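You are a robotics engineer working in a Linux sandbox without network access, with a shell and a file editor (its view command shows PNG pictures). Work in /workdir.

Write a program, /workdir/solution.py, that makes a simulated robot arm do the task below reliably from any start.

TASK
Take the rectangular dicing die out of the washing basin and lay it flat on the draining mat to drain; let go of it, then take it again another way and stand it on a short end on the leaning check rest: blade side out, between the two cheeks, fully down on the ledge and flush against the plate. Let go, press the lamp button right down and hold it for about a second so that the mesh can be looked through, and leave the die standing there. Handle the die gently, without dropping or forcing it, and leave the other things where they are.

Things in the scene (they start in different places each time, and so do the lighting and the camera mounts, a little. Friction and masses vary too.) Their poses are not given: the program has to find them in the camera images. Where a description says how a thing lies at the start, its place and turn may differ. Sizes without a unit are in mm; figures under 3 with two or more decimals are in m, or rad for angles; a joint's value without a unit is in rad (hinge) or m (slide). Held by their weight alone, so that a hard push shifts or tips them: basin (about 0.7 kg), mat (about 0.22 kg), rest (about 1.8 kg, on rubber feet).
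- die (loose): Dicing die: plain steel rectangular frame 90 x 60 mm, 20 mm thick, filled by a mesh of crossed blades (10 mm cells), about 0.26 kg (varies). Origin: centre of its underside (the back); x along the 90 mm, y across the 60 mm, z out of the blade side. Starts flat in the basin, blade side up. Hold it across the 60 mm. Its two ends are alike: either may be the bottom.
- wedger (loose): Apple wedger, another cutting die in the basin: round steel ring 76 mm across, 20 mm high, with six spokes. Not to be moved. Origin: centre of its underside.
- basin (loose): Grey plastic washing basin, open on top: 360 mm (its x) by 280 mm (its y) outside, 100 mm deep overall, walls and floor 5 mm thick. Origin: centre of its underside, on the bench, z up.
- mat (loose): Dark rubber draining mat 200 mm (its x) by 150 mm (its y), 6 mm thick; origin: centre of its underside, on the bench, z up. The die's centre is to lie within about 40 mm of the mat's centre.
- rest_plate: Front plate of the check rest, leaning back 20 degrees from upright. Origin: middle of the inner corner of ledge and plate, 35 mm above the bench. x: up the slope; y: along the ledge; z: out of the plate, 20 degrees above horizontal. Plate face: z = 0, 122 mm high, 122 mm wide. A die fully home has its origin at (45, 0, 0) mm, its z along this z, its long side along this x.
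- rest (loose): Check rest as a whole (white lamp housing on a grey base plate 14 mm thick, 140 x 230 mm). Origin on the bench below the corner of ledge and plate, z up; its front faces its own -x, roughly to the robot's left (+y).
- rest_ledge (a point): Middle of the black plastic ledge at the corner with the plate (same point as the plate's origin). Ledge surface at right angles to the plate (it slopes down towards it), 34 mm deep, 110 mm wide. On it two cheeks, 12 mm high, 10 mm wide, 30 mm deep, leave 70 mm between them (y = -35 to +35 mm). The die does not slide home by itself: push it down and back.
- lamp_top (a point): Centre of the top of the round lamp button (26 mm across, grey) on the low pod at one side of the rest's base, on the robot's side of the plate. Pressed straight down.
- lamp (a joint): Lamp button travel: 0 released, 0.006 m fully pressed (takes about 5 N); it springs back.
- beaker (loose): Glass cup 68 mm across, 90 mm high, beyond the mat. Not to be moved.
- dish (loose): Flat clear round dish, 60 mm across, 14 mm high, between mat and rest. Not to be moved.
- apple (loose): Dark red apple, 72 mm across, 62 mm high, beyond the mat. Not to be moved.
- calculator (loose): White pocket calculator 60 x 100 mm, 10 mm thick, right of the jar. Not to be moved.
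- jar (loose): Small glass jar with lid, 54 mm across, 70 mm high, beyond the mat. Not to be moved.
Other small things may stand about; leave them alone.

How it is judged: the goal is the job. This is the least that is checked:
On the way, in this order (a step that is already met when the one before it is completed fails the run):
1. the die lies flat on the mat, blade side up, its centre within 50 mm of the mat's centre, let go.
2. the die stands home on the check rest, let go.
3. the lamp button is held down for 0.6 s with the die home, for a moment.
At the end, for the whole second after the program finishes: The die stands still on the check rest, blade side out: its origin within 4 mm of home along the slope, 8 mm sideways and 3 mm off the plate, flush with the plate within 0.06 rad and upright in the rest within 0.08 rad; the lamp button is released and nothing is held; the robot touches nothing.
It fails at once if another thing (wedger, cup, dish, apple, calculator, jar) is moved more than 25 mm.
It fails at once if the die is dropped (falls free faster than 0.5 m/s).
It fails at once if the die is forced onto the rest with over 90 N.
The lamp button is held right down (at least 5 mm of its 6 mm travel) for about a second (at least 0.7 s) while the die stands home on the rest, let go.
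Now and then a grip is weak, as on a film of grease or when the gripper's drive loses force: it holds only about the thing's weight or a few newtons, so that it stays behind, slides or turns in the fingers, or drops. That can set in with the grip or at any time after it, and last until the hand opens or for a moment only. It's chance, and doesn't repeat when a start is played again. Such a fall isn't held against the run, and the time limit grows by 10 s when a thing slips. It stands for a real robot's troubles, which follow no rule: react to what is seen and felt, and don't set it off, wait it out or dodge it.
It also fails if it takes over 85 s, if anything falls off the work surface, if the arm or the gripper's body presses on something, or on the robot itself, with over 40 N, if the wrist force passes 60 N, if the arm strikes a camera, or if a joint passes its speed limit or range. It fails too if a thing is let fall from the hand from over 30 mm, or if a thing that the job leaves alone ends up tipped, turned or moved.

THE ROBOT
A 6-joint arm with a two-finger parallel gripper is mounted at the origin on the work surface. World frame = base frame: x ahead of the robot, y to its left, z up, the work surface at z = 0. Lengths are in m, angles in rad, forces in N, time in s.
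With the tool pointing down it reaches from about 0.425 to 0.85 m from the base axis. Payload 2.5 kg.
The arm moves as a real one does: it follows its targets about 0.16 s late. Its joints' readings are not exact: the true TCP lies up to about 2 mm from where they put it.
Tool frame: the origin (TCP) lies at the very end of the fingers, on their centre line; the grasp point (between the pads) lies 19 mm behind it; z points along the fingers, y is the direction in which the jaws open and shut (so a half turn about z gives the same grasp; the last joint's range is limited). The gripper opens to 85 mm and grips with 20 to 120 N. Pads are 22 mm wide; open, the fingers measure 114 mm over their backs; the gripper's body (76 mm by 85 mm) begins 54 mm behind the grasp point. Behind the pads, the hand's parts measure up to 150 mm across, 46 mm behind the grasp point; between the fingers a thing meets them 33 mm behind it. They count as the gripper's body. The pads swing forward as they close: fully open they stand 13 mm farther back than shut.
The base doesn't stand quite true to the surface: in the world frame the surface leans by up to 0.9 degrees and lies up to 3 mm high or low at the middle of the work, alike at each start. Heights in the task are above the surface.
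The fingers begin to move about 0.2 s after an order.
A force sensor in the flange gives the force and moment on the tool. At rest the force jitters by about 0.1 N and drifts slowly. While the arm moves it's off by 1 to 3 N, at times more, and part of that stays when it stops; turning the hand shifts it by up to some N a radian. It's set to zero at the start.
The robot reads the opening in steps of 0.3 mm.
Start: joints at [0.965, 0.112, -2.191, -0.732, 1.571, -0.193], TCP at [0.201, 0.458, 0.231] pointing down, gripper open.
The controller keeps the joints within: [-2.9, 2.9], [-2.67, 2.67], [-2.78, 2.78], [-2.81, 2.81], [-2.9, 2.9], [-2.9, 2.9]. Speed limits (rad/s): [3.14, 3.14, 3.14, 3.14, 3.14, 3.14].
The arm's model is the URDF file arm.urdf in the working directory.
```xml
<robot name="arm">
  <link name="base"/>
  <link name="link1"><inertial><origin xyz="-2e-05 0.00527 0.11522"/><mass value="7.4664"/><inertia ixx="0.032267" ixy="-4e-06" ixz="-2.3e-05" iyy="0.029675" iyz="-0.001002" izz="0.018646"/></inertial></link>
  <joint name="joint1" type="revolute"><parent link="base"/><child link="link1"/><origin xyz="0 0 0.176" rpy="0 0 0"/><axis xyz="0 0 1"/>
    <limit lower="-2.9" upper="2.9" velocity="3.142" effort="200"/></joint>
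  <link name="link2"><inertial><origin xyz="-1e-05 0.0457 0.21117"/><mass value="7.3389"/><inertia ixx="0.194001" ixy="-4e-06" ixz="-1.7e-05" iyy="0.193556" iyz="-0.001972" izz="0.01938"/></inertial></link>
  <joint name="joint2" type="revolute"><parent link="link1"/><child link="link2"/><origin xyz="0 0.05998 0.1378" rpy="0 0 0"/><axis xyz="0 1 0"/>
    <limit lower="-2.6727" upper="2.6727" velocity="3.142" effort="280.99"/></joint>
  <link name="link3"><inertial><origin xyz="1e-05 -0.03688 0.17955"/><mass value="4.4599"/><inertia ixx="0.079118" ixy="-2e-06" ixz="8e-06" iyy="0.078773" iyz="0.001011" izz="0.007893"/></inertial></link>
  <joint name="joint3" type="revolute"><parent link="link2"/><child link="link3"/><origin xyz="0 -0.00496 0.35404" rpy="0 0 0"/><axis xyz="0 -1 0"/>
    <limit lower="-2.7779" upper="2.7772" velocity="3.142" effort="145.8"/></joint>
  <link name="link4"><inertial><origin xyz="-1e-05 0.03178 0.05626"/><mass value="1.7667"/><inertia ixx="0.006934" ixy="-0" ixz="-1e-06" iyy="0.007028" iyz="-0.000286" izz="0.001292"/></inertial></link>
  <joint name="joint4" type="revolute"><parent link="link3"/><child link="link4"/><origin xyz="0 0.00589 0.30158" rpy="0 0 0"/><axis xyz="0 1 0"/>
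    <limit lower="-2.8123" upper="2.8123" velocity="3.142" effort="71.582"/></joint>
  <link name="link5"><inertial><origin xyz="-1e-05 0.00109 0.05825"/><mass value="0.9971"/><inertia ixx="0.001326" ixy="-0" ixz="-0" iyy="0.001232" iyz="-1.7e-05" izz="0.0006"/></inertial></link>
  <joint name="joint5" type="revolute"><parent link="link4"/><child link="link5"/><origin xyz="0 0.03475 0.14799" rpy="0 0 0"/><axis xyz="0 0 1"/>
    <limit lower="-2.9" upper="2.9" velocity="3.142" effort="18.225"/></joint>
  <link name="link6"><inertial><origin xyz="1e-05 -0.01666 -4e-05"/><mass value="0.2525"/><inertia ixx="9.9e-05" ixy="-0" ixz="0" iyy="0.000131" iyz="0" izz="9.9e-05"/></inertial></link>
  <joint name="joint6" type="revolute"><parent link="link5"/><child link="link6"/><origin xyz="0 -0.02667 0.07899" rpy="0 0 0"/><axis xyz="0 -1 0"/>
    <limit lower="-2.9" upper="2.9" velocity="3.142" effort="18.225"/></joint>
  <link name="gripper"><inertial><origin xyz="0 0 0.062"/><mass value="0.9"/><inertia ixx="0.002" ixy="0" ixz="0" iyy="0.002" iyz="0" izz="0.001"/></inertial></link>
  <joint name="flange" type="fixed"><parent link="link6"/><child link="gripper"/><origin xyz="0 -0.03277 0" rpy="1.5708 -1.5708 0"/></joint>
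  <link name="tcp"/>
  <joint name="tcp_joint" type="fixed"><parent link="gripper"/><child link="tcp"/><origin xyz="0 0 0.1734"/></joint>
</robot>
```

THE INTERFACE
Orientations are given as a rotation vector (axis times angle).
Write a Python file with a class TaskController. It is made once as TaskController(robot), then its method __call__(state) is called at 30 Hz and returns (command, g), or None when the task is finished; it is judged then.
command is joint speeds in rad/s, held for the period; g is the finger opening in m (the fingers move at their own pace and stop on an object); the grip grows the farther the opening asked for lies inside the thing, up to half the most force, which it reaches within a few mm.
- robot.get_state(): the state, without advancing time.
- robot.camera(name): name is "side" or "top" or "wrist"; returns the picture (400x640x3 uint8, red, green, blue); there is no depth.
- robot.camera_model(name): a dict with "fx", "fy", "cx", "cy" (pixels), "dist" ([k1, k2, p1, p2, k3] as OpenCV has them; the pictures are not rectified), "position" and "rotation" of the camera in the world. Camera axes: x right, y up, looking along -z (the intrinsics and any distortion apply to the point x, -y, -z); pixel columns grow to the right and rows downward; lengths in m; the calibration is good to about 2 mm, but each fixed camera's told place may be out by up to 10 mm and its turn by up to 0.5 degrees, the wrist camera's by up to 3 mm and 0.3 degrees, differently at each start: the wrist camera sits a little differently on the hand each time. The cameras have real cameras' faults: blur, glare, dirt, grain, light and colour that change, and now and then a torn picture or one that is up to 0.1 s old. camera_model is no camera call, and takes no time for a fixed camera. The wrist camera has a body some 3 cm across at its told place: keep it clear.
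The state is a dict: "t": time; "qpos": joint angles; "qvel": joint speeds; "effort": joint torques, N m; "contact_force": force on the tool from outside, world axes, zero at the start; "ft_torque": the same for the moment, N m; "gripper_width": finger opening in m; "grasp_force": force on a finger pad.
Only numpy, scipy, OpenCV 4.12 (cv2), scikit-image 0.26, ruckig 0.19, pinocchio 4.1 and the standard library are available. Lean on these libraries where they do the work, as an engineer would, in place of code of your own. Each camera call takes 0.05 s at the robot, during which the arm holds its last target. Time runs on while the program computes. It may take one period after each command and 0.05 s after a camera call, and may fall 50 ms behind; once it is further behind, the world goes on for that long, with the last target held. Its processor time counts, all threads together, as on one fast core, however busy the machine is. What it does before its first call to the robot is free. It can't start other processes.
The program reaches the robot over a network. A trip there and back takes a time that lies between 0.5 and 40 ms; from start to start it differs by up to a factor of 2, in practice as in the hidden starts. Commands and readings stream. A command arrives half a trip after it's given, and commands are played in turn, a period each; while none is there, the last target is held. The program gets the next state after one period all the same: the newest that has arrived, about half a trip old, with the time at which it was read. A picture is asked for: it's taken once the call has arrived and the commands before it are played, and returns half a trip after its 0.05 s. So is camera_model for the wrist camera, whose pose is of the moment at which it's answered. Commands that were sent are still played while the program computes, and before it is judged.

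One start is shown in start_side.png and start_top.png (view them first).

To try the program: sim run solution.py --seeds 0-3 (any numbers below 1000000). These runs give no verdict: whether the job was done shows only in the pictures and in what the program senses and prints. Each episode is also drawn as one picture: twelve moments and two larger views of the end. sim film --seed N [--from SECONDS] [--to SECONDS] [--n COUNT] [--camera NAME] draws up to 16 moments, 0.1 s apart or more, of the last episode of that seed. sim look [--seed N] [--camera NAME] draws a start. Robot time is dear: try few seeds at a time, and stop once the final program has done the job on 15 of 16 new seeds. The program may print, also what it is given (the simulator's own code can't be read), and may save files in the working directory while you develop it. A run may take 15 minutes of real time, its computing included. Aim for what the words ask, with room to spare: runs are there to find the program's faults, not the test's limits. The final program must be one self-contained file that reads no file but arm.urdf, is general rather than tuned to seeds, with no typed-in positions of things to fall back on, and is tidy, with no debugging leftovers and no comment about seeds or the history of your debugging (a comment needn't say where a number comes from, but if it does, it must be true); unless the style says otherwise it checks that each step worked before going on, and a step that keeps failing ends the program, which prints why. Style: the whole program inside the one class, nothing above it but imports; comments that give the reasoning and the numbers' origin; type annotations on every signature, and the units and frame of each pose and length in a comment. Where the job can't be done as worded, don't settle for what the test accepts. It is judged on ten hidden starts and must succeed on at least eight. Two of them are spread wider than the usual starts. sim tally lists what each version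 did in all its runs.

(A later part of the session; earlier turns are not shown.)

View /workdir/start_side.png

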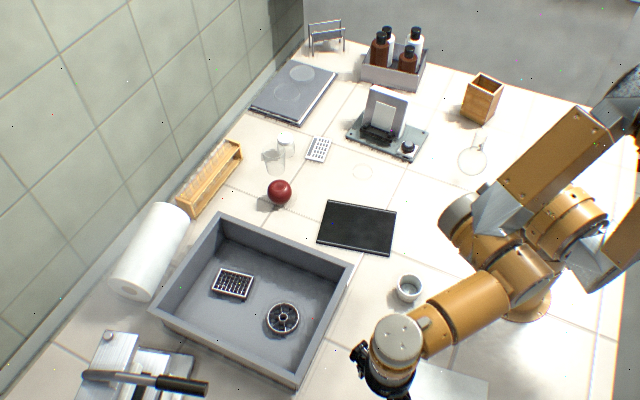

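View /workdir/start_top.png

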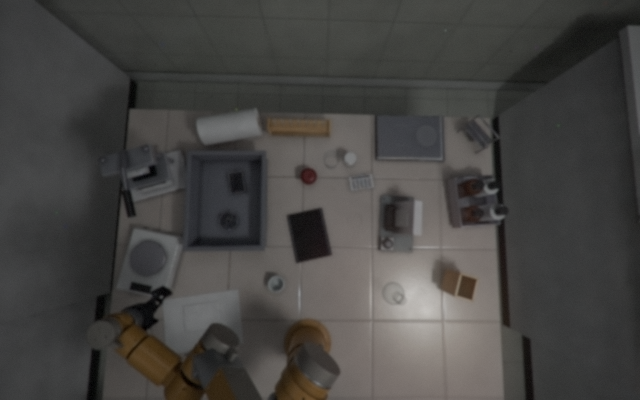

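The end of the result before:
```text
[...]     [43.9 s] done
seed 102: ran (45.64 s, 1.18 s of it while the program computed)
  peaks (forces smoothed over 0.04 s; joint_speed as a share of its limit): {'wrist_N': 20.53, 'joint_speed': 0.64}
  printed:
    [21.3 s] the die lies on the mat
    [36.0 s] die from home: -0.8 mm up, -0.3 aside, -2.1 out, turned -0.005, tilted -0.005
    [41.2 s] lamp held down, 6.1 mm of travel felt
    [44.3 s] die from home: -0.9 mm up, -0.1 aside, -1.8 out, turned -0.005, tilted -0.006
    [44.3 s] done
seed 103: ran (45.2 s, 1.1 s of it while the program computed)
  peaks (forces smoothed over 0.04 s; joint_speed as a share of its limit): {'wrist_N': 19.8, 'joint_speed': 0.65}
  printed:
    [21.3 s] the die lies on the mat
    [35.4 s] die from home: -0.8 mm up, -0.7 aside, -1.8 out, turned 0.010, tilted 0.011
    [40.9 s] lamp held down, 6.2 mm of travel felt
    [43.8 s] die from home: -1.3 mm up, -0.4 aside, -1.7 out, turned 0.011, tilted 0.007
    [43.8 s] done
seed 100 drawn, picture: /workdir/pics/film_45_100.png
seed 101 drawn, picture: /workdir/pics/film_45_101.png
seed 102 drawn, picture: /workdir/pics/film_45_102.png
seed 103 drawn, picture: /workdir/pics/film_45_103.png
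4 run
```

```bash
cd /workdir && cat solution.py
```

```bash
cd /workdir && python3 show.py d/r_1799221413.83.pkl 6; cat show.py dev.py mkdrop.py off.py; sim tally
```

```text
from collections import deque
from operator import itemgetter
from typing import Any, Generator, NamedTuple, Optional, Sequence

import cv2
import numpy as np
import pinocchio as pin
from scipy.ndimage import gaussian_filter1d
from scipy.optimize import least_squares
from scipy.signal import correlate
from scipy.spatial.transform import Rotation


class TaskController:
    """Drains the dicing die on the mat, stands it on the check rest and presses the lamp.

    The fixed cameras give rough places, the wrist camera exact ones, and the force sensor
    ends every contact. Each round of `job` starts by looking at the die and acts on where
    it is, so a slip just costs another round.

    Units: m, rad, N, s, unless a comment says mm or px. A pose is a 4 x 4 matrix, in the
    world frame unless a comment names another. The frames:
      hand   origin at the TCP, z from the fingertips to the wrist, x to the camera's side,
             y along the jaws' travel. All angles zero means pointing straight down.
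      die    as in the task; of its two like ends, +x is the one on the camera's side.
      basin, mat, rest, plate   as in the task.
    """

    Steps = Generator[np.ndarray, None, Any]  # an action: yields joint speeds, one set a period

    class Fault(Exception):
        """A step that did not work."""

    class View(NamedTuple):
        grey: np.ndarray  # undistorted log brightness, so that contrast is free of exposure
        lens: np.ndarray  # 3 x 3 camera matrix, px
        pose: np.ndarray  # camera (OpenCV's axes) in the world
        free: np.ndarray  # 1 where the hand does not hide the scene

    PERIOD = 1 / 30
    FLIP = np.diag([1.0, -1.0, -1.0, 1.0])  # half turn about x: tool to hand, told camera to OpenCV
    UP = np.array([0.0, 0.0, 1.0])  # world
    OPEN = 0.085  # m between the pads
    GRIP = 0.045  # m; well inside the die's 60 mm, for the full grip
    FIRM = 45.0  # N on a pad; a sound grip reads 65 to 70
    # From lying to standing the die turns by 70 degrees. The second grip shares that out: the
    # hand leans 40 one way on the mat and 30 the other way at the rest, so the wrist stays high.
    SLOPE = np.radians(70)
    LEAN = np.radians(40)
    FRONT = np.pi / 2  # world yaw of the robot's left, where the rest roughly faces
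    CLEAR = 0.17  # m, world z of the TCP on the way: over the basin (0.10) and the rest (0.15)
    SEEN, CLEARLY = 0.4, 0.75  # scores of a `fit` of the die, out of 1
    MOST_FAULTS = 5

    def __init__(self, robot: Any) -> None:
        cv2.setNumThreads(1)
        self.robot = robot
        self.model = pin.buildModelFromUrdf("arm.urdf")
        self.data = self.model.createData()
        self.tcp = self.model.getFrameId("tcp")
        self.limits = np.array([2.9, 2.67, 2.78, 2.81, 2.9, 2.9]) - 0.01  # the controller's, less a margin

        self.plate = self.pose((0, 0, 0.035), pitch=-self.SLOPE)  # plate in the rest's frame
        self.home = self.plate @ self.pose((0.045, 0, 0), np.pi)  # die in the rest's frame, +x end down
        self.basin_marks = self.rectangle(180, 140, 100, 30)
        self.mat_marks = self.rectangle(100, 75, 6, 12)
        self.rest_marks = self.model_rest()
        self.die_marks, self.die_template = self.model_die()

        self.state: dict = {}
        self.forces: deque = deque(maxlen=6)  # the latest wrist forces, world axes
        self.joints = np.zeros(6)  # the arm's target
        self.opening = self.OPEN
        self.basin = self.mat = self.rest = np.eye(4)  # in the world, once `survey` has run
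        self.die: Optional[np.ndarray] = None  # in the world, where it was last known to be
        self.held: Optional[np.ndarray] = None  # die in the hand's frame, while it is gripped
        self.steps = self.job()

    def __call__(self, state: dict) -> Optional[tuple[np.ndarray, float]]:
        self.state = state
        self.forces.append(np.array(state["contact_force"]))
        try:
            return next(self.steps), self.opening
        except StopIteration:
            return None
        except self.Fault as fault:
            self.say(f"giving up: {fault}")
            return None

    def say(self, text: str) -> None:
        print(f"[{self.state['t']:4.1f} s] {text}")

    # ------------------------------------------------------------------ the job

    def job(self) -> Steps:
        self.joints = np.array(self.state["qpos"])
        self.survey()
        rest_known = drained = pressed = False
        faults = 0
        # Four rounds when all goes well: to the mat, to the rest, the lamp, a last look.
        for _ in range(4 + 2 * self.MOST_FAULTS):
            try:
                if self.held is not None:  # left in the hand by a fault
                    yield from self.lay_on_mat()
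                self.opening = self.OPEN
                # The rest is measured with the die away from it, since the die would hide its edges.
                if not rest_known and (self.die is None or self.apart(self.die, self.rest) > 0.12):
                    yield from self.measure_rest()
                    rest_known = True
                die = yield from self.find_die()
                if not drained and self.on_mat(die):
                    self.say("the die lies on the mat")
                    drained = True
                if drained and self.at_home(die):
                    if pressed:
                        self.say("done")
                        return
                    yield from self.press_lamp()
                    pressed = True
                    continue
                pressed = False
                lean = self.lean_for(die)
                yield from self.pick(die, lean)
                yield from self.stand_on_rest() if drained and lean else self.lay_on_mat()
            except self.Fault as fault:
                faults += 1
                if faults > self.MOST_FAULTS:
                    raise
                self.say(f"{fault}; trying again")
                # A knock within 0.12 m of the rest may have shifted it.
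                rest_known &= bool(self.apart(self.hand(), self.rest) > 0.12)
                yield from self.back_off()
        raise self.Fault("the die does not stay where it is put")

    def survey(self) -> None:
        """Places basin, mat and rest to about 20 mm, with the fixed cameras."""
        centre, half = np.array([0.55, 0.0]), (0.25, 0.6)  # world x, y: the bench within reach
        turns = np.radians(np.arange(-45, 46, 5))
        for _ in range(3):
            views = [self.picture("top"), self.picture("side")]
            [(self.basin, a)] = self.search(views, self.basin_marks, centre, half, 0.006, turns)
            [(self.mat, b)] = self.search(views, self.mat_marks, centre, half, 0.005, turns)
            [(self.rest, c)] = self.search(views, self.rest_marks[::2], centre, half, 0.004, turns - self.FRONT)
            if min(a, b, c) > 0.4:
                return
        raise self.Fault("the fixed cameras do not show basin, mat and rest")

    def measure_rest(self) -> Steps:
        """Finds the rest from well above, then measures it from where the seated die is checked.

        The errors of the camera's mount and of the joints' readings are then alike for die and
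        rest, and cancel. Two looks running must agree.
        """
        # Each look: m above the standoff, and m of search radius.
        for higher, radius in ((0.04, 0.05), (0.0, 0.012), (0.01, 0.02), (0.0, 0.012)):
            yield from self.travel(self.pose(higher * self.UP) @ self.standoff(self.rest @ self.home))
            before, self.rest = self.rest, self.match_rest((yield from self.look()), radius)
            change = self.unpose(np.linalg.solve(before, self.rest))
            if not higher and np.linalg.norm(change[:3]) < 0.003 and abs(change[3]) < 0.015:
                return
        raise self.Fault("the looks at the rest disagree")

    def find_die(self) -> Steps:
        """Returns the die's pose in the world, with the hand at its standoff."""
        places = [self.basin, self.mat, self.rest]
        if self.die is not None:
            # Let go or lost over the ledge, it is most likely on the rest.
            home = self.rest @ self.home
            guess = home if self.apart(self.die, home) < 0.05 else self.die
            if guess is home or guess[2, 3] < 0.025:  # world z: too low to have fallen far
                die = yield from self.sight(guess)
                if die is not None:
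                    return die
            places.insert(0, self.die)
        # From straight above first; a die that leans on something shows its mesh only from aside.
        for index, lean in ((0, -0.2), (0, 0.4), (0, -0.75), (1, -0.2), (2, -0.2), (-1, -0.2)):
            spot = np.r_[places[index][:2, 3], 0.02]  # world, at the height of a lying die's mesh
            # From 0.22 m along the fingers the picture spans the whole basin.
            yield from self.travel(self.pose(spot, self.FRONT, lean) @ self.pose((0, 0, 0.22)))
            guess = self.hunt_die((yield from self.look()), spot)
            die = None if guess is None else (yield from self.sight(guess))
            if die is not None:
                return die
        raise self.Fault("the die is not to be seen")

    def sight(self, guess: np.ndarray) -> Steps:
        """Measures the die from close by. `guess` and the result (None if unseen): die in the world."""
        for _ in range(2):
            yield from self.travel(self.standoff(guess))
            view = yield from self.look()
            guesses = [guess @ self.pose(yaw=a, pitch=b) for a in (0, -0.1, 0.1) for b in (0, -0.2, 0.2)]
            slack = (0.01, 0.01, 0.01, 0.05, 0.04, 0.02)
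            die, score = self.match_die(view, guesses, (0.025, 0.025), slack)
            home = self.rest @ self.home
            if self.apart(die, home) < 0.03:
                # The ledge can shade the lowest blades, and then a pose one cell higher fits as
                # well. Nothing would hold the die there, so home wins if it is nearly as good.
                seated, rival = self.match_die(view, [home], (0.006, 0.006), slack, shifts=0)
                if rival > score - 0.15 and np.linalg.norm((seated - home)[:3, 3]) < 0.007:
                    die, score = seated, rival
            if score < self.SEEN:
                return None
            self.die = die = self.facing(die)
            # Look again if this calls for a different grip.
            if np.linalg.norm(self.standoff(die) - self.standoff(guess)) < 0.35:
                break
            guess = die
        return die

    def on_mat(self, die: np.ndarray) -> bool:
        """Whether the die (in the world) lies flat, within the task's 40 mm of the mat's centre."""
        return bool(self.apart(die, self.mat) < 0.04 and die[2, 2] > np.cos(0.1))

    def at_home(self, die: np.ndarray) -> bool:
        """Whether the die (in the world) is home, within the task's limits with a margin."""
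        # The die in the frame of its home pose: m and rad.
        down, aside, out, turn, tilt, _ = self.unpose(np.linalg.solve(self.rest @ self.home, die))
        if np.linalg.norm([down, aside, out]) > 0.03:
            return False
        self.say(f"die from home: {-down * 1000:.1f} mm up, {aside * 1000:.1f} aside, {out * 1000:.1f} out, "
                 f"turned {turn:.3f}, tilted {tilt:.3f}")
        # A free die leans with its top on the plate, so tilt (over its 45 mm half length) and
        # distance tell of the same gap; their mean is the steadier. A flush die reads about -1 mm.
        gap = (out - 0.045 * tilt) / 2
        placed = -0.0025 < down < 0.004 and abs(aside) < 0.0065 and gap < 0.001
        return bool(placed and abs(turn) < 0.05 and abs(tilt) < 0.055)

    def facing(self, die: np.ndarray) -> np.ndarray:
        """The same die (in the world), its +x end chosen: the lower, or else the one joint 6 reaches."""
        x, y, _, yaw, pitch, _ = self.unpose(die)
        # Aiming 0.6 rad left of the arm's bearing serves the mat too, and keeps that joint within 2.5 rad.
        wrong = pitch < 0 if abs(pitch) > 0.4 else np.cos(yaw - np.arctan2(y, x) - 0.6) < -0.1
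        return die @ self.pose(yaw=np.pi) if wrong else die

    def lean_for(self, die: np.ndarray) -> float:
        """How the hand leans on the die (in the world): aslant if it stands, or lies ready on the mat."""
        yaw, pitch = self.unpose(die)[3:5]
        return self.LEAN if pitch > 0.5 or (self.on_mat(die) and abs(yaw - self.FRONT) < 0.4) else 0.0

    def grasp(self, lean: float) -> np.ndarray:
        """The hand in the die's frame, leaning towards the die's -x end.

        The lower corner of the 22 mm wide pads stays 4 mm above the die's back, and the part of
        them that grips lies over its centre. At 60 mm the tips stand 5.5 mm short of the TCP.
        """
        tips = (0.006 * np.sin(lean), 0, 0.004 + 0.011 * np.sin(lean))
        return self.pose(tips, pitch=-lean) @ self.pose((0, 0, -0.0055))

    def standoff(self, die: np.ndarray) -> np.ndarray:
        """The hand drawn back from its grip on the die (both in the world), with the die in full view."""
        lean = self.lean_for(die)
        if self.unpose(die)[4] > 0.9:
            # Seen square on, a standing die's blades drown in their own reflections; from above they stand out.
            lean += 0.45
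        hand = die @ self.grasp(lean) @ self.pose((0, 0, 0.09 if lean else 0.12))  # 0.12 m clears the basin's rim
        # A look needn't be square to the die: keep joint 6 within about 2.7 rad.
        x, y, z, yaw, pitch, roll = self.unpose(hand)
        return self.pose((x, y, z), min(yaw, np.arctan2(y, x) + 2.55), pitch, roll)

    def pick(self, die: np.ndarray, lean: float) -> Steps:
        """Grips the die (in the world), lifts it 12 mm and checks that it came along."""
        grip = die @ self.grasp(lean)
        yield from self.move([grip @ self.pose((0, 0, 0.09 if lean else 0.12))])
        yield from self.move([grip @ self.pose((0, 0, 0.03)), grip], pace=0.8, guard=10.0)
        yield from self.settle()
        yield from self.fingers(self.GRIP)
        if self.state["grasp_force"] < self.FIRM or abs(self.state["gripper_width"] - 0.06) > 0.005:
            raise self.Fault("no firm grip across the die")
        self.held = np.linalg.solve(self.hand(), die)
        # The pads swing forward as they shut and press the die down by up to 25 N, which now lets up.
        yield from self.move([self.pose(0.012 * self.UP) @ grip], pace=0.7, guard=45.0)
        stayed = self.check_held((yield from self.look()))
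        if stayed is False or self.state["grasp_force"] < self.FIRM:
            # Lower the die by as much as it has risen, so that it does not fall when let go.
            self.die, self.held = self.hand() @ self.held, None
            rise = np.clip(self.die[2, 3] - die[2, 3] - 0.001, 0, 0.012)
            yield from self.move([self.pose(-rise * self.UP) @ self.hand()], pace=0.4, guard=8.0)
< truncated lines 278-597 >
...        line((-45.8, -124, 12), (-45.8, -84, 12), (1, 0, 0)),  # white pod: front, side, back
            line((-42, -80.3, 24), (0, -80.3, 24), (0, -1, 0)),
            line((3.1, -92, 24), (3.1, -83, 24), (-1, 0, 0)),
            line((3.1, -129, 24), (3.1, -121, 24), (-1, 0, 0)),
            arc((-21.3, -106, 24), 20.5, range(54, 251, 14)),  # collar of the button: foot, far rim
            arc((-21.3, -106, 36), 19.8, range(-50, 31, 14)),
            arc((-40.8, 80.5, 14), 4, range(0, 360, 45)),  # screw heads
            arc((75.2, -120.5, 14), 4, range(0, 360, 45))]
        return np.vstack([self.carry(self.plate, np.vstack(on_plate)), *on_base])

    def model_die(self) -> tuple[np.ndarray, np.ndarray]:
        """The blades' bright edges, as marks and as a picture of 1 mm a pixel.

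        The wrist pictures show 8 x 5 cells within a frame 4 mm wide.
        """
        xs, ys = np.linspace(-41, 41, 9), np.linspace(-26, 26, 6)
        blades = [self.line((x, y + 2, 20), (x, y + 8.4, 20), (0, 0, 0)) for x in xs[1:-1] for y in ys[:-1]]
        blades += [self.line((x + 2, y, 20), (x + 8.25, y, 20), (0, 0, 0)) for x in xs[:-1] for y in ys[1:-1]]
        x, y = np.meshgrid(np.arange(-44, 45), np.arange(-29, 30))
        gap = np.minimum(np.abs(x[..., None] - xs).min(axis=2), np.abs(y[..., None] - ys).min(axis=2))
        template = np.where((np.abs(x) > 41) | (np.abs(y) > 26), 1.0, np.clip(1.3 - gap, 0, 1))
        return np.vstack(blades), self.detail(template.astype(np.float32))

    # ------------------------------------------------------------------ vision

    def picture(self, name: str) -> View:
        image = self.robot.camera(name)
        told = self.robot.camera_model(name)
        lens = np.array([[told["fx"], 0, told["cx"]], [0, told["fy"], told["cy"]], [0, 0, 1]])
        grey = cv2.undistort(cv2.cvtColor(image, cv2.COLOR_RGB2GRAY), lens, np.array(told["dist"]))
        pose = self.pose(told["position"])
        pose[:3, :3] = Rotation.from_rotvec(told["rotation"]).as_matrix()
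        # The 12 grey levels added keep the logarithm from blowing up the grain in the dark.
        return self.View(np.log(grey.astype(np.float32) + 12), lens, pose @ self.FLIP, np.ones_like(grey))

    def look(self) -> Steps:
        """Returns a wrist picture taken at rest, with the hand masked out."""
        yield from self.settle()
        yield from self.wait(0.1)  # a picture may be that old
        view = self.picture("wrist")
        yield from self.wait(self.PERIOD)
        self.joints = np.array(self.state["qpos"])  # at rest, the arm's target is what the joints read
        view.free[378:] = 0  # px: the rows where the gripper's body may show
        half = self.state["gripper_width"] / 2
        for side in (-1, 1):
            # A hull round each finger, hand's frame: half width, distance outside the pad, height.
            hull = ((0.012, 0, 0.003), (0.012, 0.012, 0.003), (0.02, 0.04, 0.06), (0.02, 0, 0.08))
            corners = np.array([(k * x, side * (half + y), z) for k in (-1, 1) for x, y, z in hull])
            cv2.fillConvexPoly(view.free, cv2.convexHull(np.int32(self.project(view, self.hand(), corners))), 0)
        return view

    @staticmethod
    def project(view: View, pose: np.ndarray, points: np.ndarray) -> np.ndarray:
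        """Pixels of points that are given in the frame of `pose` (in the world)."""
        matrix = view.lens @ np.linalg.solve(view.pose, pose)[:3]
        rays = points @ matrix[:, :3].T + matrix[:, 3]
        return rays[:, :2] / rays[:, 2:]

    @staticmethod
    def rectify(view: View, plane: np.ndarray, half: np.ndarray, cell: float) -> np.ndarray:
        """The x-y plane of a pose in the world seen square on: `half` pixels each way, `cell` m a pixel."""
        grid = np.array([[cell, 0, -half[0] * cell], [0, cell, -half[1] * cell], [0, 0, 1]])
        warp = view.lens @ np.linalg.solve(view.pose, plane)[:3, [0, 1, 3]] @ grid
        return cv2.warpPerspective(view.grey, warp, tuple(2 * half + 1), borderMode=cv2.BORDER_REPLICATE,
                                   flags=cv2.INTER_LINEAR | cv2.WARP_INVERSE_MAP)

    @staticmethod
    def detail(image: np.ndarray) -> np.ndarray:
        """Keeps what is finer than a cell of the mesh, in a picture of 1 mm a pixel."""
        return cv2.GaussianBlur(image, (0, 0), 0.9) - cv2.blur(image, (11, 11))

    def search(self, views: Sequence[View], marks: np.ndarray, centre: np.ndarray, half: Sequence[float],
               cell: float, yaws: np.ndarray, count: int = 1) -> list[tuple[np.ndarray, float]]:
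        """Tries a model at every place (world x, y: `centre` +- `half`, by `cell`) and yaw on the bench.

        Returns the best `count` poses in the world and their scores, up to 1: how well the
        pictures' gradients point as the marks say. Later views only back up the first, within
        25 mm, since the cameras' told places disagree by about that much.
        """
        size = np.round(np.divide(half, cell)).astype(int)
        pad = int(np.linalg.norm(marks[:, :2], axis=1).max() / cell) + 2
        levels = np.round(marks[:, 2] / (2 * cell)).astype(int)  # marks of like height share a plan view
        scores = np.zeros((len(views), len(yaws), *(2 * size[::-1] + 1)), np.float32)
        for view, score in zip(views, scores):
            slopes = {}
            for level in set(levels):
                plan = self.rectify(view, self.pose((*centre, 2 * cell * level)), size + pad, cell)
                plan = cv2.GaussianBlur(plan, (0, 0), 1.0)
                dx, dy = cv2.Sobel(plan, -1, 1, 0, scale=1 / 8), cv2.Sobel(plan, -1, 0, 1, scale=1 / 8)
                norm = cv2.magnitude(dx, dy) + 0.03  # all edges over 3 % a pixel count nearly alike
                slopes[level] = dx / norm, dy / norm
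            for yaw, sheet in zip(yaws, score):
                turned = self.carry(self.pose(yaw=yaw), marks)
                normals = turned[:, [4, 3]] * (1, -1)
                normals /= np.linalg.norm(normals, axis=1, keepdims=True)
                normals[(normals * turned[:, 6:8]).sum(axis=1) < 0] *= -1
                shifts = np.round(turned[:, :2] / cell).astype(int) + pad
                for (i, j), (a, b), level in zip(shifts, normals.tolist(), levels):
                    window = np.s_[j:j + sheet.shape[0], i:i + sheet.shape[1]]
                    sheet += a * slopes[level][0][window] + b * slopes[level][1][window]
        spread = np.ones((2 * round(0.025 / cell) + 1,) * 2, np.uint8)
        total = scores[0] + sum(cv2.dilate(score.max(axis=0), spread) for score in scores[1:])
        peaks = []
        for _ in range(count):
            k, j, i = np.unravel_index(total.argmax(), total.shape)
            pose = self.pose((*(centre + cell * ((i, j) - size)), 0), yaws[k])
            peaks.append((pose, total[k, j, i] / len(marks) / len(views)))
            total[tuple(slice(max(n - 1, 0), n + 2) for n in (k, j, i))] = -np.inf
        return peaks

    def measure(self, view: View, pose: np.ndarray, marks: np.ndarray,
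                reach: int) -> tuple[np.ndarray, np.ndarray, np.ndarray, np.ndarray]:
        """Seeks each mark of a model at `pose` (in the world) within `reach` px across its edge.

        Returns the pixels found, the edges' normals, weights from 0 to 1, and which marks are in view.
        """
        pixels = self.project(view, pose, marks[:, :3])
        along, bright = (self.project(view, pose, marks[:, :3] + 0.001 * direction) - pixels
                         for direction in (marks[:, 3:6], marks[:, 6:]))
        along /= np.linalg.norm(along, axis=1, keepdims=True)
        normals = along[:, ::-1] * (1, -1)
        normals[(normals * bright).sum(axis=1) < 0] *= -1
        offsets = np.arange(-reach - 3, reach + 3.1, 0.5)  # px; six spare samples at each end for the filters
        probes = pixels[:, None] + offsets[:, None] * normals[:, None]
        visible = cv2.remap(view.free, np.float32(probes), None, cv2.INTER_NEAREST).all(axis=1)
        strips = [cv2.remap(view.grey, np.float32(probes + k * along[:, None]), None, cv2.INTER_LINEAR)
                  for k in (-1, 0, 1)]
        profile = gaussian_filter1d(np.mean(strips, axis=0), 1.3)
        edge = np.roll(profile, -2, axis=1) - np.roll(profile, 2, axis=1)
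        ridge = profile - np.maximum(np.roll(profile, -5, axis=1), np.roll(profile, 5, axis=1))
        is_edge = marks[:, 6:].any(axis=1, keepdims=True)
        response = np.where(is_edge, edge, -np.gradient(edge, axis=1))
        best = 6 + np.argmax((response * (1 - 0.5 * (offsets / (reach + 1)) ** 2))[:, 6:-6], axis=1)
        rows = np.arange(len(marks))
        before, peak, after = (response[rows, best + k] for k in (-1, 0, 1))
        vertex = np.clip((before - after) / np.minimum(before - 2 * peak + after, -1e-6), -2, 2) / 4  # px
        weights = np.clip(np.where(is_edge, edge, ridge)[rows, best] / 0.08, 0, 1)  # full from 8 % contrast
        return pixels + (offsets[best] + vertex)[:, None] * normals, normals, weights * visible, visible

    def fit(self, view: View, guess: np.ndarray, marks: np.ndarray, slack: Sequence[float],
            reaches: Sequence[int]) -> tuple[np.ndarray, float]:
        """Refines a model's pose in the world on the picture's edges, once for each of `reaches` (px).

        `slack` is how far the guess may be out in x, y, z, yaw, pitch and roll of its own frame.
        The score is the share of marks found, less half the share in view but missing.
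        """
        def posed(x: np.ndarray) -> np.ndarray:
            change = x * slack
            return guess @ self.pose(change[:3], *change[3:])

        def misses(x: np.ndarray) -> np.ndarray:
            return ((self.project(view, posed(x), marks[:, :3]) - pixels) * normals).sum(axis=1)

        def residuals(x: np.ndarray) -> np.ndarray:
            return np.r_[weights * misses(x), 0.5 * x]

        best = np.zeros(6)
        for reach in reaches:
            pixels, normals, weights, visible = self.measure(view, posed(best), marks, reach)
            best = least_squares(residuals, best, loss="soft_l1", f_scale=reach / 6, max_nfev=15, ftol=1e-3).x
        found = (np.abs(misses(best)) < 1) & (weights > 0.3)
        return posed(best), float(np.mean(found - 0.5 * (visible & ~found)))

    def match_rest(self, view: View, radius: float) -> np.ndarray:
        """The rest in the world, sought within `radius` of where it is thought to be."""
        yaws = self.unpose(self.rest)[3] + np.arange(-4 * radius, 4 * radius, 0.02)  # 0.04 rad for each 10 mm
        peaks = self.search([view], self.rest_marks, self.rest[:2, 3], (radius, radius), 0.002, yaws, 6)
        # Shadows cast edges much like the rest's own, so several starts compete on the finer fit.
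        rest, score = max((self.fit(view, start, self.rest_marks, (0.01, 0.01, 0.005, 0.05, 0.004, 0.004), (4, 3, 2, 2))
                           for start, _ in [(self.rest, 0.0), *peaks]), key=itemgetter(1))
        if score < 0.2:
            raise self.Fault("the rest is not to be seen")
        return rest

    def match_die(self, view: View, guesses: Sequence[np.ndarray], radius: Sequence[float],
                  slack: Sequence[float], shifts: int = 3) -> tuple[np.ndarray, float]:
        """The die in the world and its `fit` score, sought within `radius` (die's x, y) of each guess.

        `slack` is as for `fit`; the result may then move on by up to `shifts` whole cells.
        """
        span = np.round(np.multiply(radius, 1000)).astype(int)  # mm
        peaks = []
        for guess in guesses:
            face = self.rectify(view, guess @ self.pose((0, 0, 0.02)), span + (44, 29), 0.001)
            face = self.detail(face)
            # Correlation over the contrast under the template; for these sizes the FFT is much the faster.
            power = cv2.blur(face**2, self.die_template.shape[::-1])[29:-29, 44:-44]
            likeness = correlate(face, self.die_template, "valid", "fft") / np.sqrt(power + 1e-4)
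            for _ in range(2):  # the second best as well: the blades' back edges can outshine the front ones
                _, peak, _, at = cv2.minMaxLoc(likeness)
                cv2.circle(likeness, at, 3, 0.0, -1)
                peaks.append((peak, guess @ self.pose((*((at - span) / 1000), 0))))
        peaks.sort(key=itemgetter(0), reverse=True)
        starts = [guesses[0]] + [die for _, die in peaks[:6]]
        best = max((self.fit(view, die, self.die_marks, slack, (3, 2, 2)) for die in starts), key=itemgetter(1))
        # The mesh repeats, so the fit may be a cell out: move on while more of its blades are found.
        cells = [(0.01025, 0, 0), (-0.01025, 0, 0)] + [(0, 0.0104, 0), (0, -0.0104, 0)] * (radius[1] > 0.005)
        for _ in range(shifts):
            other = max((self.fit(view, best[0] @ self.pose(cell), self.die_marks, slack, (2,)) for cell in cells),
                        key=itemgetter(1))
            if other[1] <= best[1]:
                break
            best = other
        return best

    def hunt_die(self, view: View, spot: np.ndarray) -> Optional[np.ndarray]:
        """The die in the world, sought within 0.15 m of a world point; None if it is not there."""
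        slack = (0.01, 0.01, 0.02, 0.1, 0.1, 0.1)
        yaws = np.radians(np.arange(0, 180, 5))
        flat = [self.pose((*spot[:2], 0.005), yaw) for yaw in yaws]  # the basin's floor; bench and mat differ little
        best = self.match_die(view, flat, (0.15, 0.15), slack)
        # If it isn't lying flat, try it tilted every way where the picture has fine lines in two directions.
        texture = cv2.cornerMinEigenVal(view.grey, 31) * cv2.erode(view.free, np.ones((31, 31), np.uint8))
        tilts = [(pitch, 0.0) for pitch in np.linspace(-1.2, 1.2, 9)] + [(0.0, 0.4), (0.0, -0.4)]
        for _ in range(3):
            if best[1] > self.CLEARLY:
                break
            pixel = cv2.minMaxLoc(cv2.blur(texture, (41, 41)))[3]
            cv2.circle(texture, pixel, 70, 0.0, -1)
            ray = view.pose[:3, :3] @ np.linalg.solve(view.lens, (*pixel, 1))
            guesses = []
            for pitch, roll in tilts:
                # World z of the mesh's middle, for a die with its low edge 10 mm above the bench.
                height = 0.01 + 0.02 * np.cos(pitch) + 0.045 * abs(np.sin(pitch)) + 0.03 * abs(np.sin(roll))
                middle = view.pose[:3, 3] + ray * (height - view.pose[2, 3]) / ray[2]
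                faces = [self.pose(middle, yaw, pitch, roll) for yaw in yaws]
                guesses += [face @ self.pose((0, 0, -0.02)) for face in faces
                            if face[:3, 2] @ ray < -0.4 * np.linalg.norm(ray)]  # those that face the camera
            best = max(best, self.match_die(view, guesses, (0.03, 0.025), slack), key=itemgetter(1))
        return self.facing(best[0]) if best[1] > self.SEEN else None
```

```text
import pickle,sys,glob,cv2,numpy as np
f=sys.argv[1] if len(sys.argv)>1 and sys.argv[1]!='-' else sorted(glob.glob('d/r_*'))[-1]
log,pics,msgs=pickle.load(open(f,'rb'))
ims=[]
for p in pics:
    if p['n']!='wrist': continue
    im=p['im'][...,::-1].copy(); im=cv2.normalize(im,None,0,255,32); cv2.putText(im,f"{p['st']['t']:.1f}",(5,20),0,.7,(0,0,255),2); ims.append(im)
if len(sys.argv)>2: ims=ims[int(sys.argv[2]):]
ims=ims[:12]
while len(ims)%3: ims.append(ims[0]*0)
cv2.imwrite('a.png',np.vstack([np.hstack(ims[i:i+3]) for i in range(0,len(ims),3)]))
import pickle, time, sys, numpy as np, traceback
sys.path.insert(0,'/workdir')
import solution
np.set_printoptions(suppress=True,linewidth=200)
class Rec:
    def __init__(s,r): s.r=r; s.pics=[]; s.c=None
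    def camera(s,n): s.im=s.r.camera(n); return s.im
    def camera_model(s,n):
        m=s.r.camera_model(n); c=s.c
        s.pics.append(dict(n=n,im=s.im,m=m,st=dict(c.state),held=None if c.held is None else c.held.copy(),rest=getattr(c,'rest',None),where=[f.name for f in traceback.extract_stack() if 'solution' in f.filename])); return m
    def get_state(s): return s.r.get_state()
class TaskController(solution.TaskController):
    def __init__(s,robot):
        s.rec=Rec(robot); s.rec.c=s; super().__init__(s.rec); s.log=[]; s.msgs=[]
    def say(s,t): s.msgs.append((s.state['t'],t)); super().say(t)
    def __call__(s,st):
        try: out=super().__call__(st)
        except Exception: traceback.print_exc(file=sys.stdout); out=None
        s.log.append((dict(st),s.joints.copy(),s.opening))
        if out is None or (st['t']>83 and not hasattr(s,'dumped')):
            s.dumped=1; f=f'd/r_{time.time():.2f}.pkl'; pickle.dump((s.log,s.rec.pics,s.msgs),open(f,'wb')); print(f)
        return out
    def match_die(s,v,g,r,sl,**k):
        o=super().match_die(v,g,r,sl,**k); s.say(f"   die {s.unpose(o[0]).round(4)} {o[1]:.2f} n={len(g)}"); return o
    def match_rest(s,v,r):
        fit=s.fit; sc=[]
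        def f(*a): o=fit(*a); sc.append(o[1]); return o
        s.fit=f
        try: o=super().match_rest(v,r)
        finally: del s.fit
        s.say(f"   rest {s.unpose(o).round(4)} {max(sc):.2f}"); return o
    def touch(s,*a,**k):
        o=yield from super().touch(*a,**k)
        e='' if s.held is None else s.unpose(np.linalg.solve(s.rest@s.home if a[0][2]>-1 else s.mat,s.hand()@s.held)).round(4)
        s.say(f"   touch {o} {e}"); return o
import sys
name,cond=sys.argv[1:3]; dur=sys.argv[3] if len(sys.argv)>3 else 12
open(name,'w').write(open('dev.py').read()+f'''
Base=TaskController
class TaskController(Base):
    n=None; grips=0; was=False
    def __call__(s,st):
        out=super().__call__(st)
        h=s.held is not None; s.grips+=h and not s.was; s.was=h
        if out is None: return out
        p=s.hand()[:3,3]; home=(s.rest@s.home)[:3,3]; grips=s.grips; mat=s.mat[:3,3]; basin=s.basin[:3,3]
        if s.n is None and h and ({cond}): s.n={dur}; s.say('   TEST: loosening')
        if s.n: s.n-=1; return out[0],0.0615
        return out
''')
import pickle,glob,cv2,numpy as np,solution
np.set_printoptions(precision=4,suppress=True,linewidth=200)
class Fake:
    def camera(s,n): return s.p['im']
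    def camera_model(s,n): return s.p['m']
c=solution.TaskController(Fake())
def view(p):
    c.held=None; c.robot.p=p; c.state=p['st']; c.joints=np.array(p['st']['qpos'])
    if p['n']!='wrist': return c.picture(p['n'])
    c.state=dict(c.state,qvel=np.zeros(6)); g=c.look()
    try:
        while 1: next(g)
    except StopIteration as e: return e.value
def draw(v,T,m,k=2,img=None,col=(0,0,255)):
    if img is None: img=cv2.cvtColor(cv2.resize(cv2.normalize(np.exp(v.grey),None,0,255,32).astype(np.uint8),None,fx=k,fy=k,interpolation=cv2.INTER_CUBIC),cv2.COLOR_GRAY2BGR)
    for u in c.project(v,T,m[:,:3]): cv2.circle(img,tuple(np.round(((u+.5)*k-.5)*16).astype(int)),16,col,-1,cv2.LINE_AA,4)
    return img
def runs(): 
    for f in sorted(glob.glob('d/r_*')): yield f,pickle.load(open(f,'rb'))
versions 1-4: 20 runs
version 5, dev.py: 4 runs, on seeds 4-7; peak wrist force 20 N, highest fall 1 mm, largest shift of a thing to be left alone 2 mm
version 6, dropA.py: 1 runs, on seeds 8; peak wrist force 18 N, highest fall 84 mm, largest shift of a thing to be left alone 0 mm
version 7, dropB.py: 1 runs, on seeds 9; peak wrist force 20 N, highest fall 47 mm, largest shift of a thing to be left alone 0 mm
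version 8, dropC.py: 1 runs, on seeds 10; peak wrist force 21 N, highest fall 14 mm, largest shift of a thing to be left alone 0 mm
version 9, exp.py: 2 runs, on seeds 5,10; peak wrist force 17 N, highest fall 4 mm, largest shift of a thing to be left alone 0 mm
version 10, dropC.py: 1 runs, on seeds 10; peak wrist force 21 N, highest fall 10 mm, largest shift of a thing to be left alone 0 mm
version 11, dropE.py: 1 runs, on seeds 12; peak wrist force 20 N, highest fall 36 mm, largest shift of a thing to be left alone 15 mm
version 12, dropD.py: 1 runs, on seeds 11; peak wrist force 19 N, highest fall 52 mm, largest shift of a thing to be left alone 2 mm
version 13, dev.py: 6 runs, on seeds 12,20-24; peak wrist force 21 N, highest fall 0 mm, largest shift of a thing to be left alone 0 mm
version 14, dropE.py: 1 runs, on seeds 13; peak wrist force 20 N, highest fall 0 mm, largest shift of a thing to be left alone 0 mm
version 15, dropE.py: 2 runs, on seeds 30-31; peak wrist force 22 N, highest fall 102 mm, largest shift of a thing to be left alone 4 mm
version 16, solution.py as it stands: 4 runs, on seeds 100-103; peak wrist force 20 N, highest fall 0 mm, largest shift of a thing to be left alone 0 mm
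```

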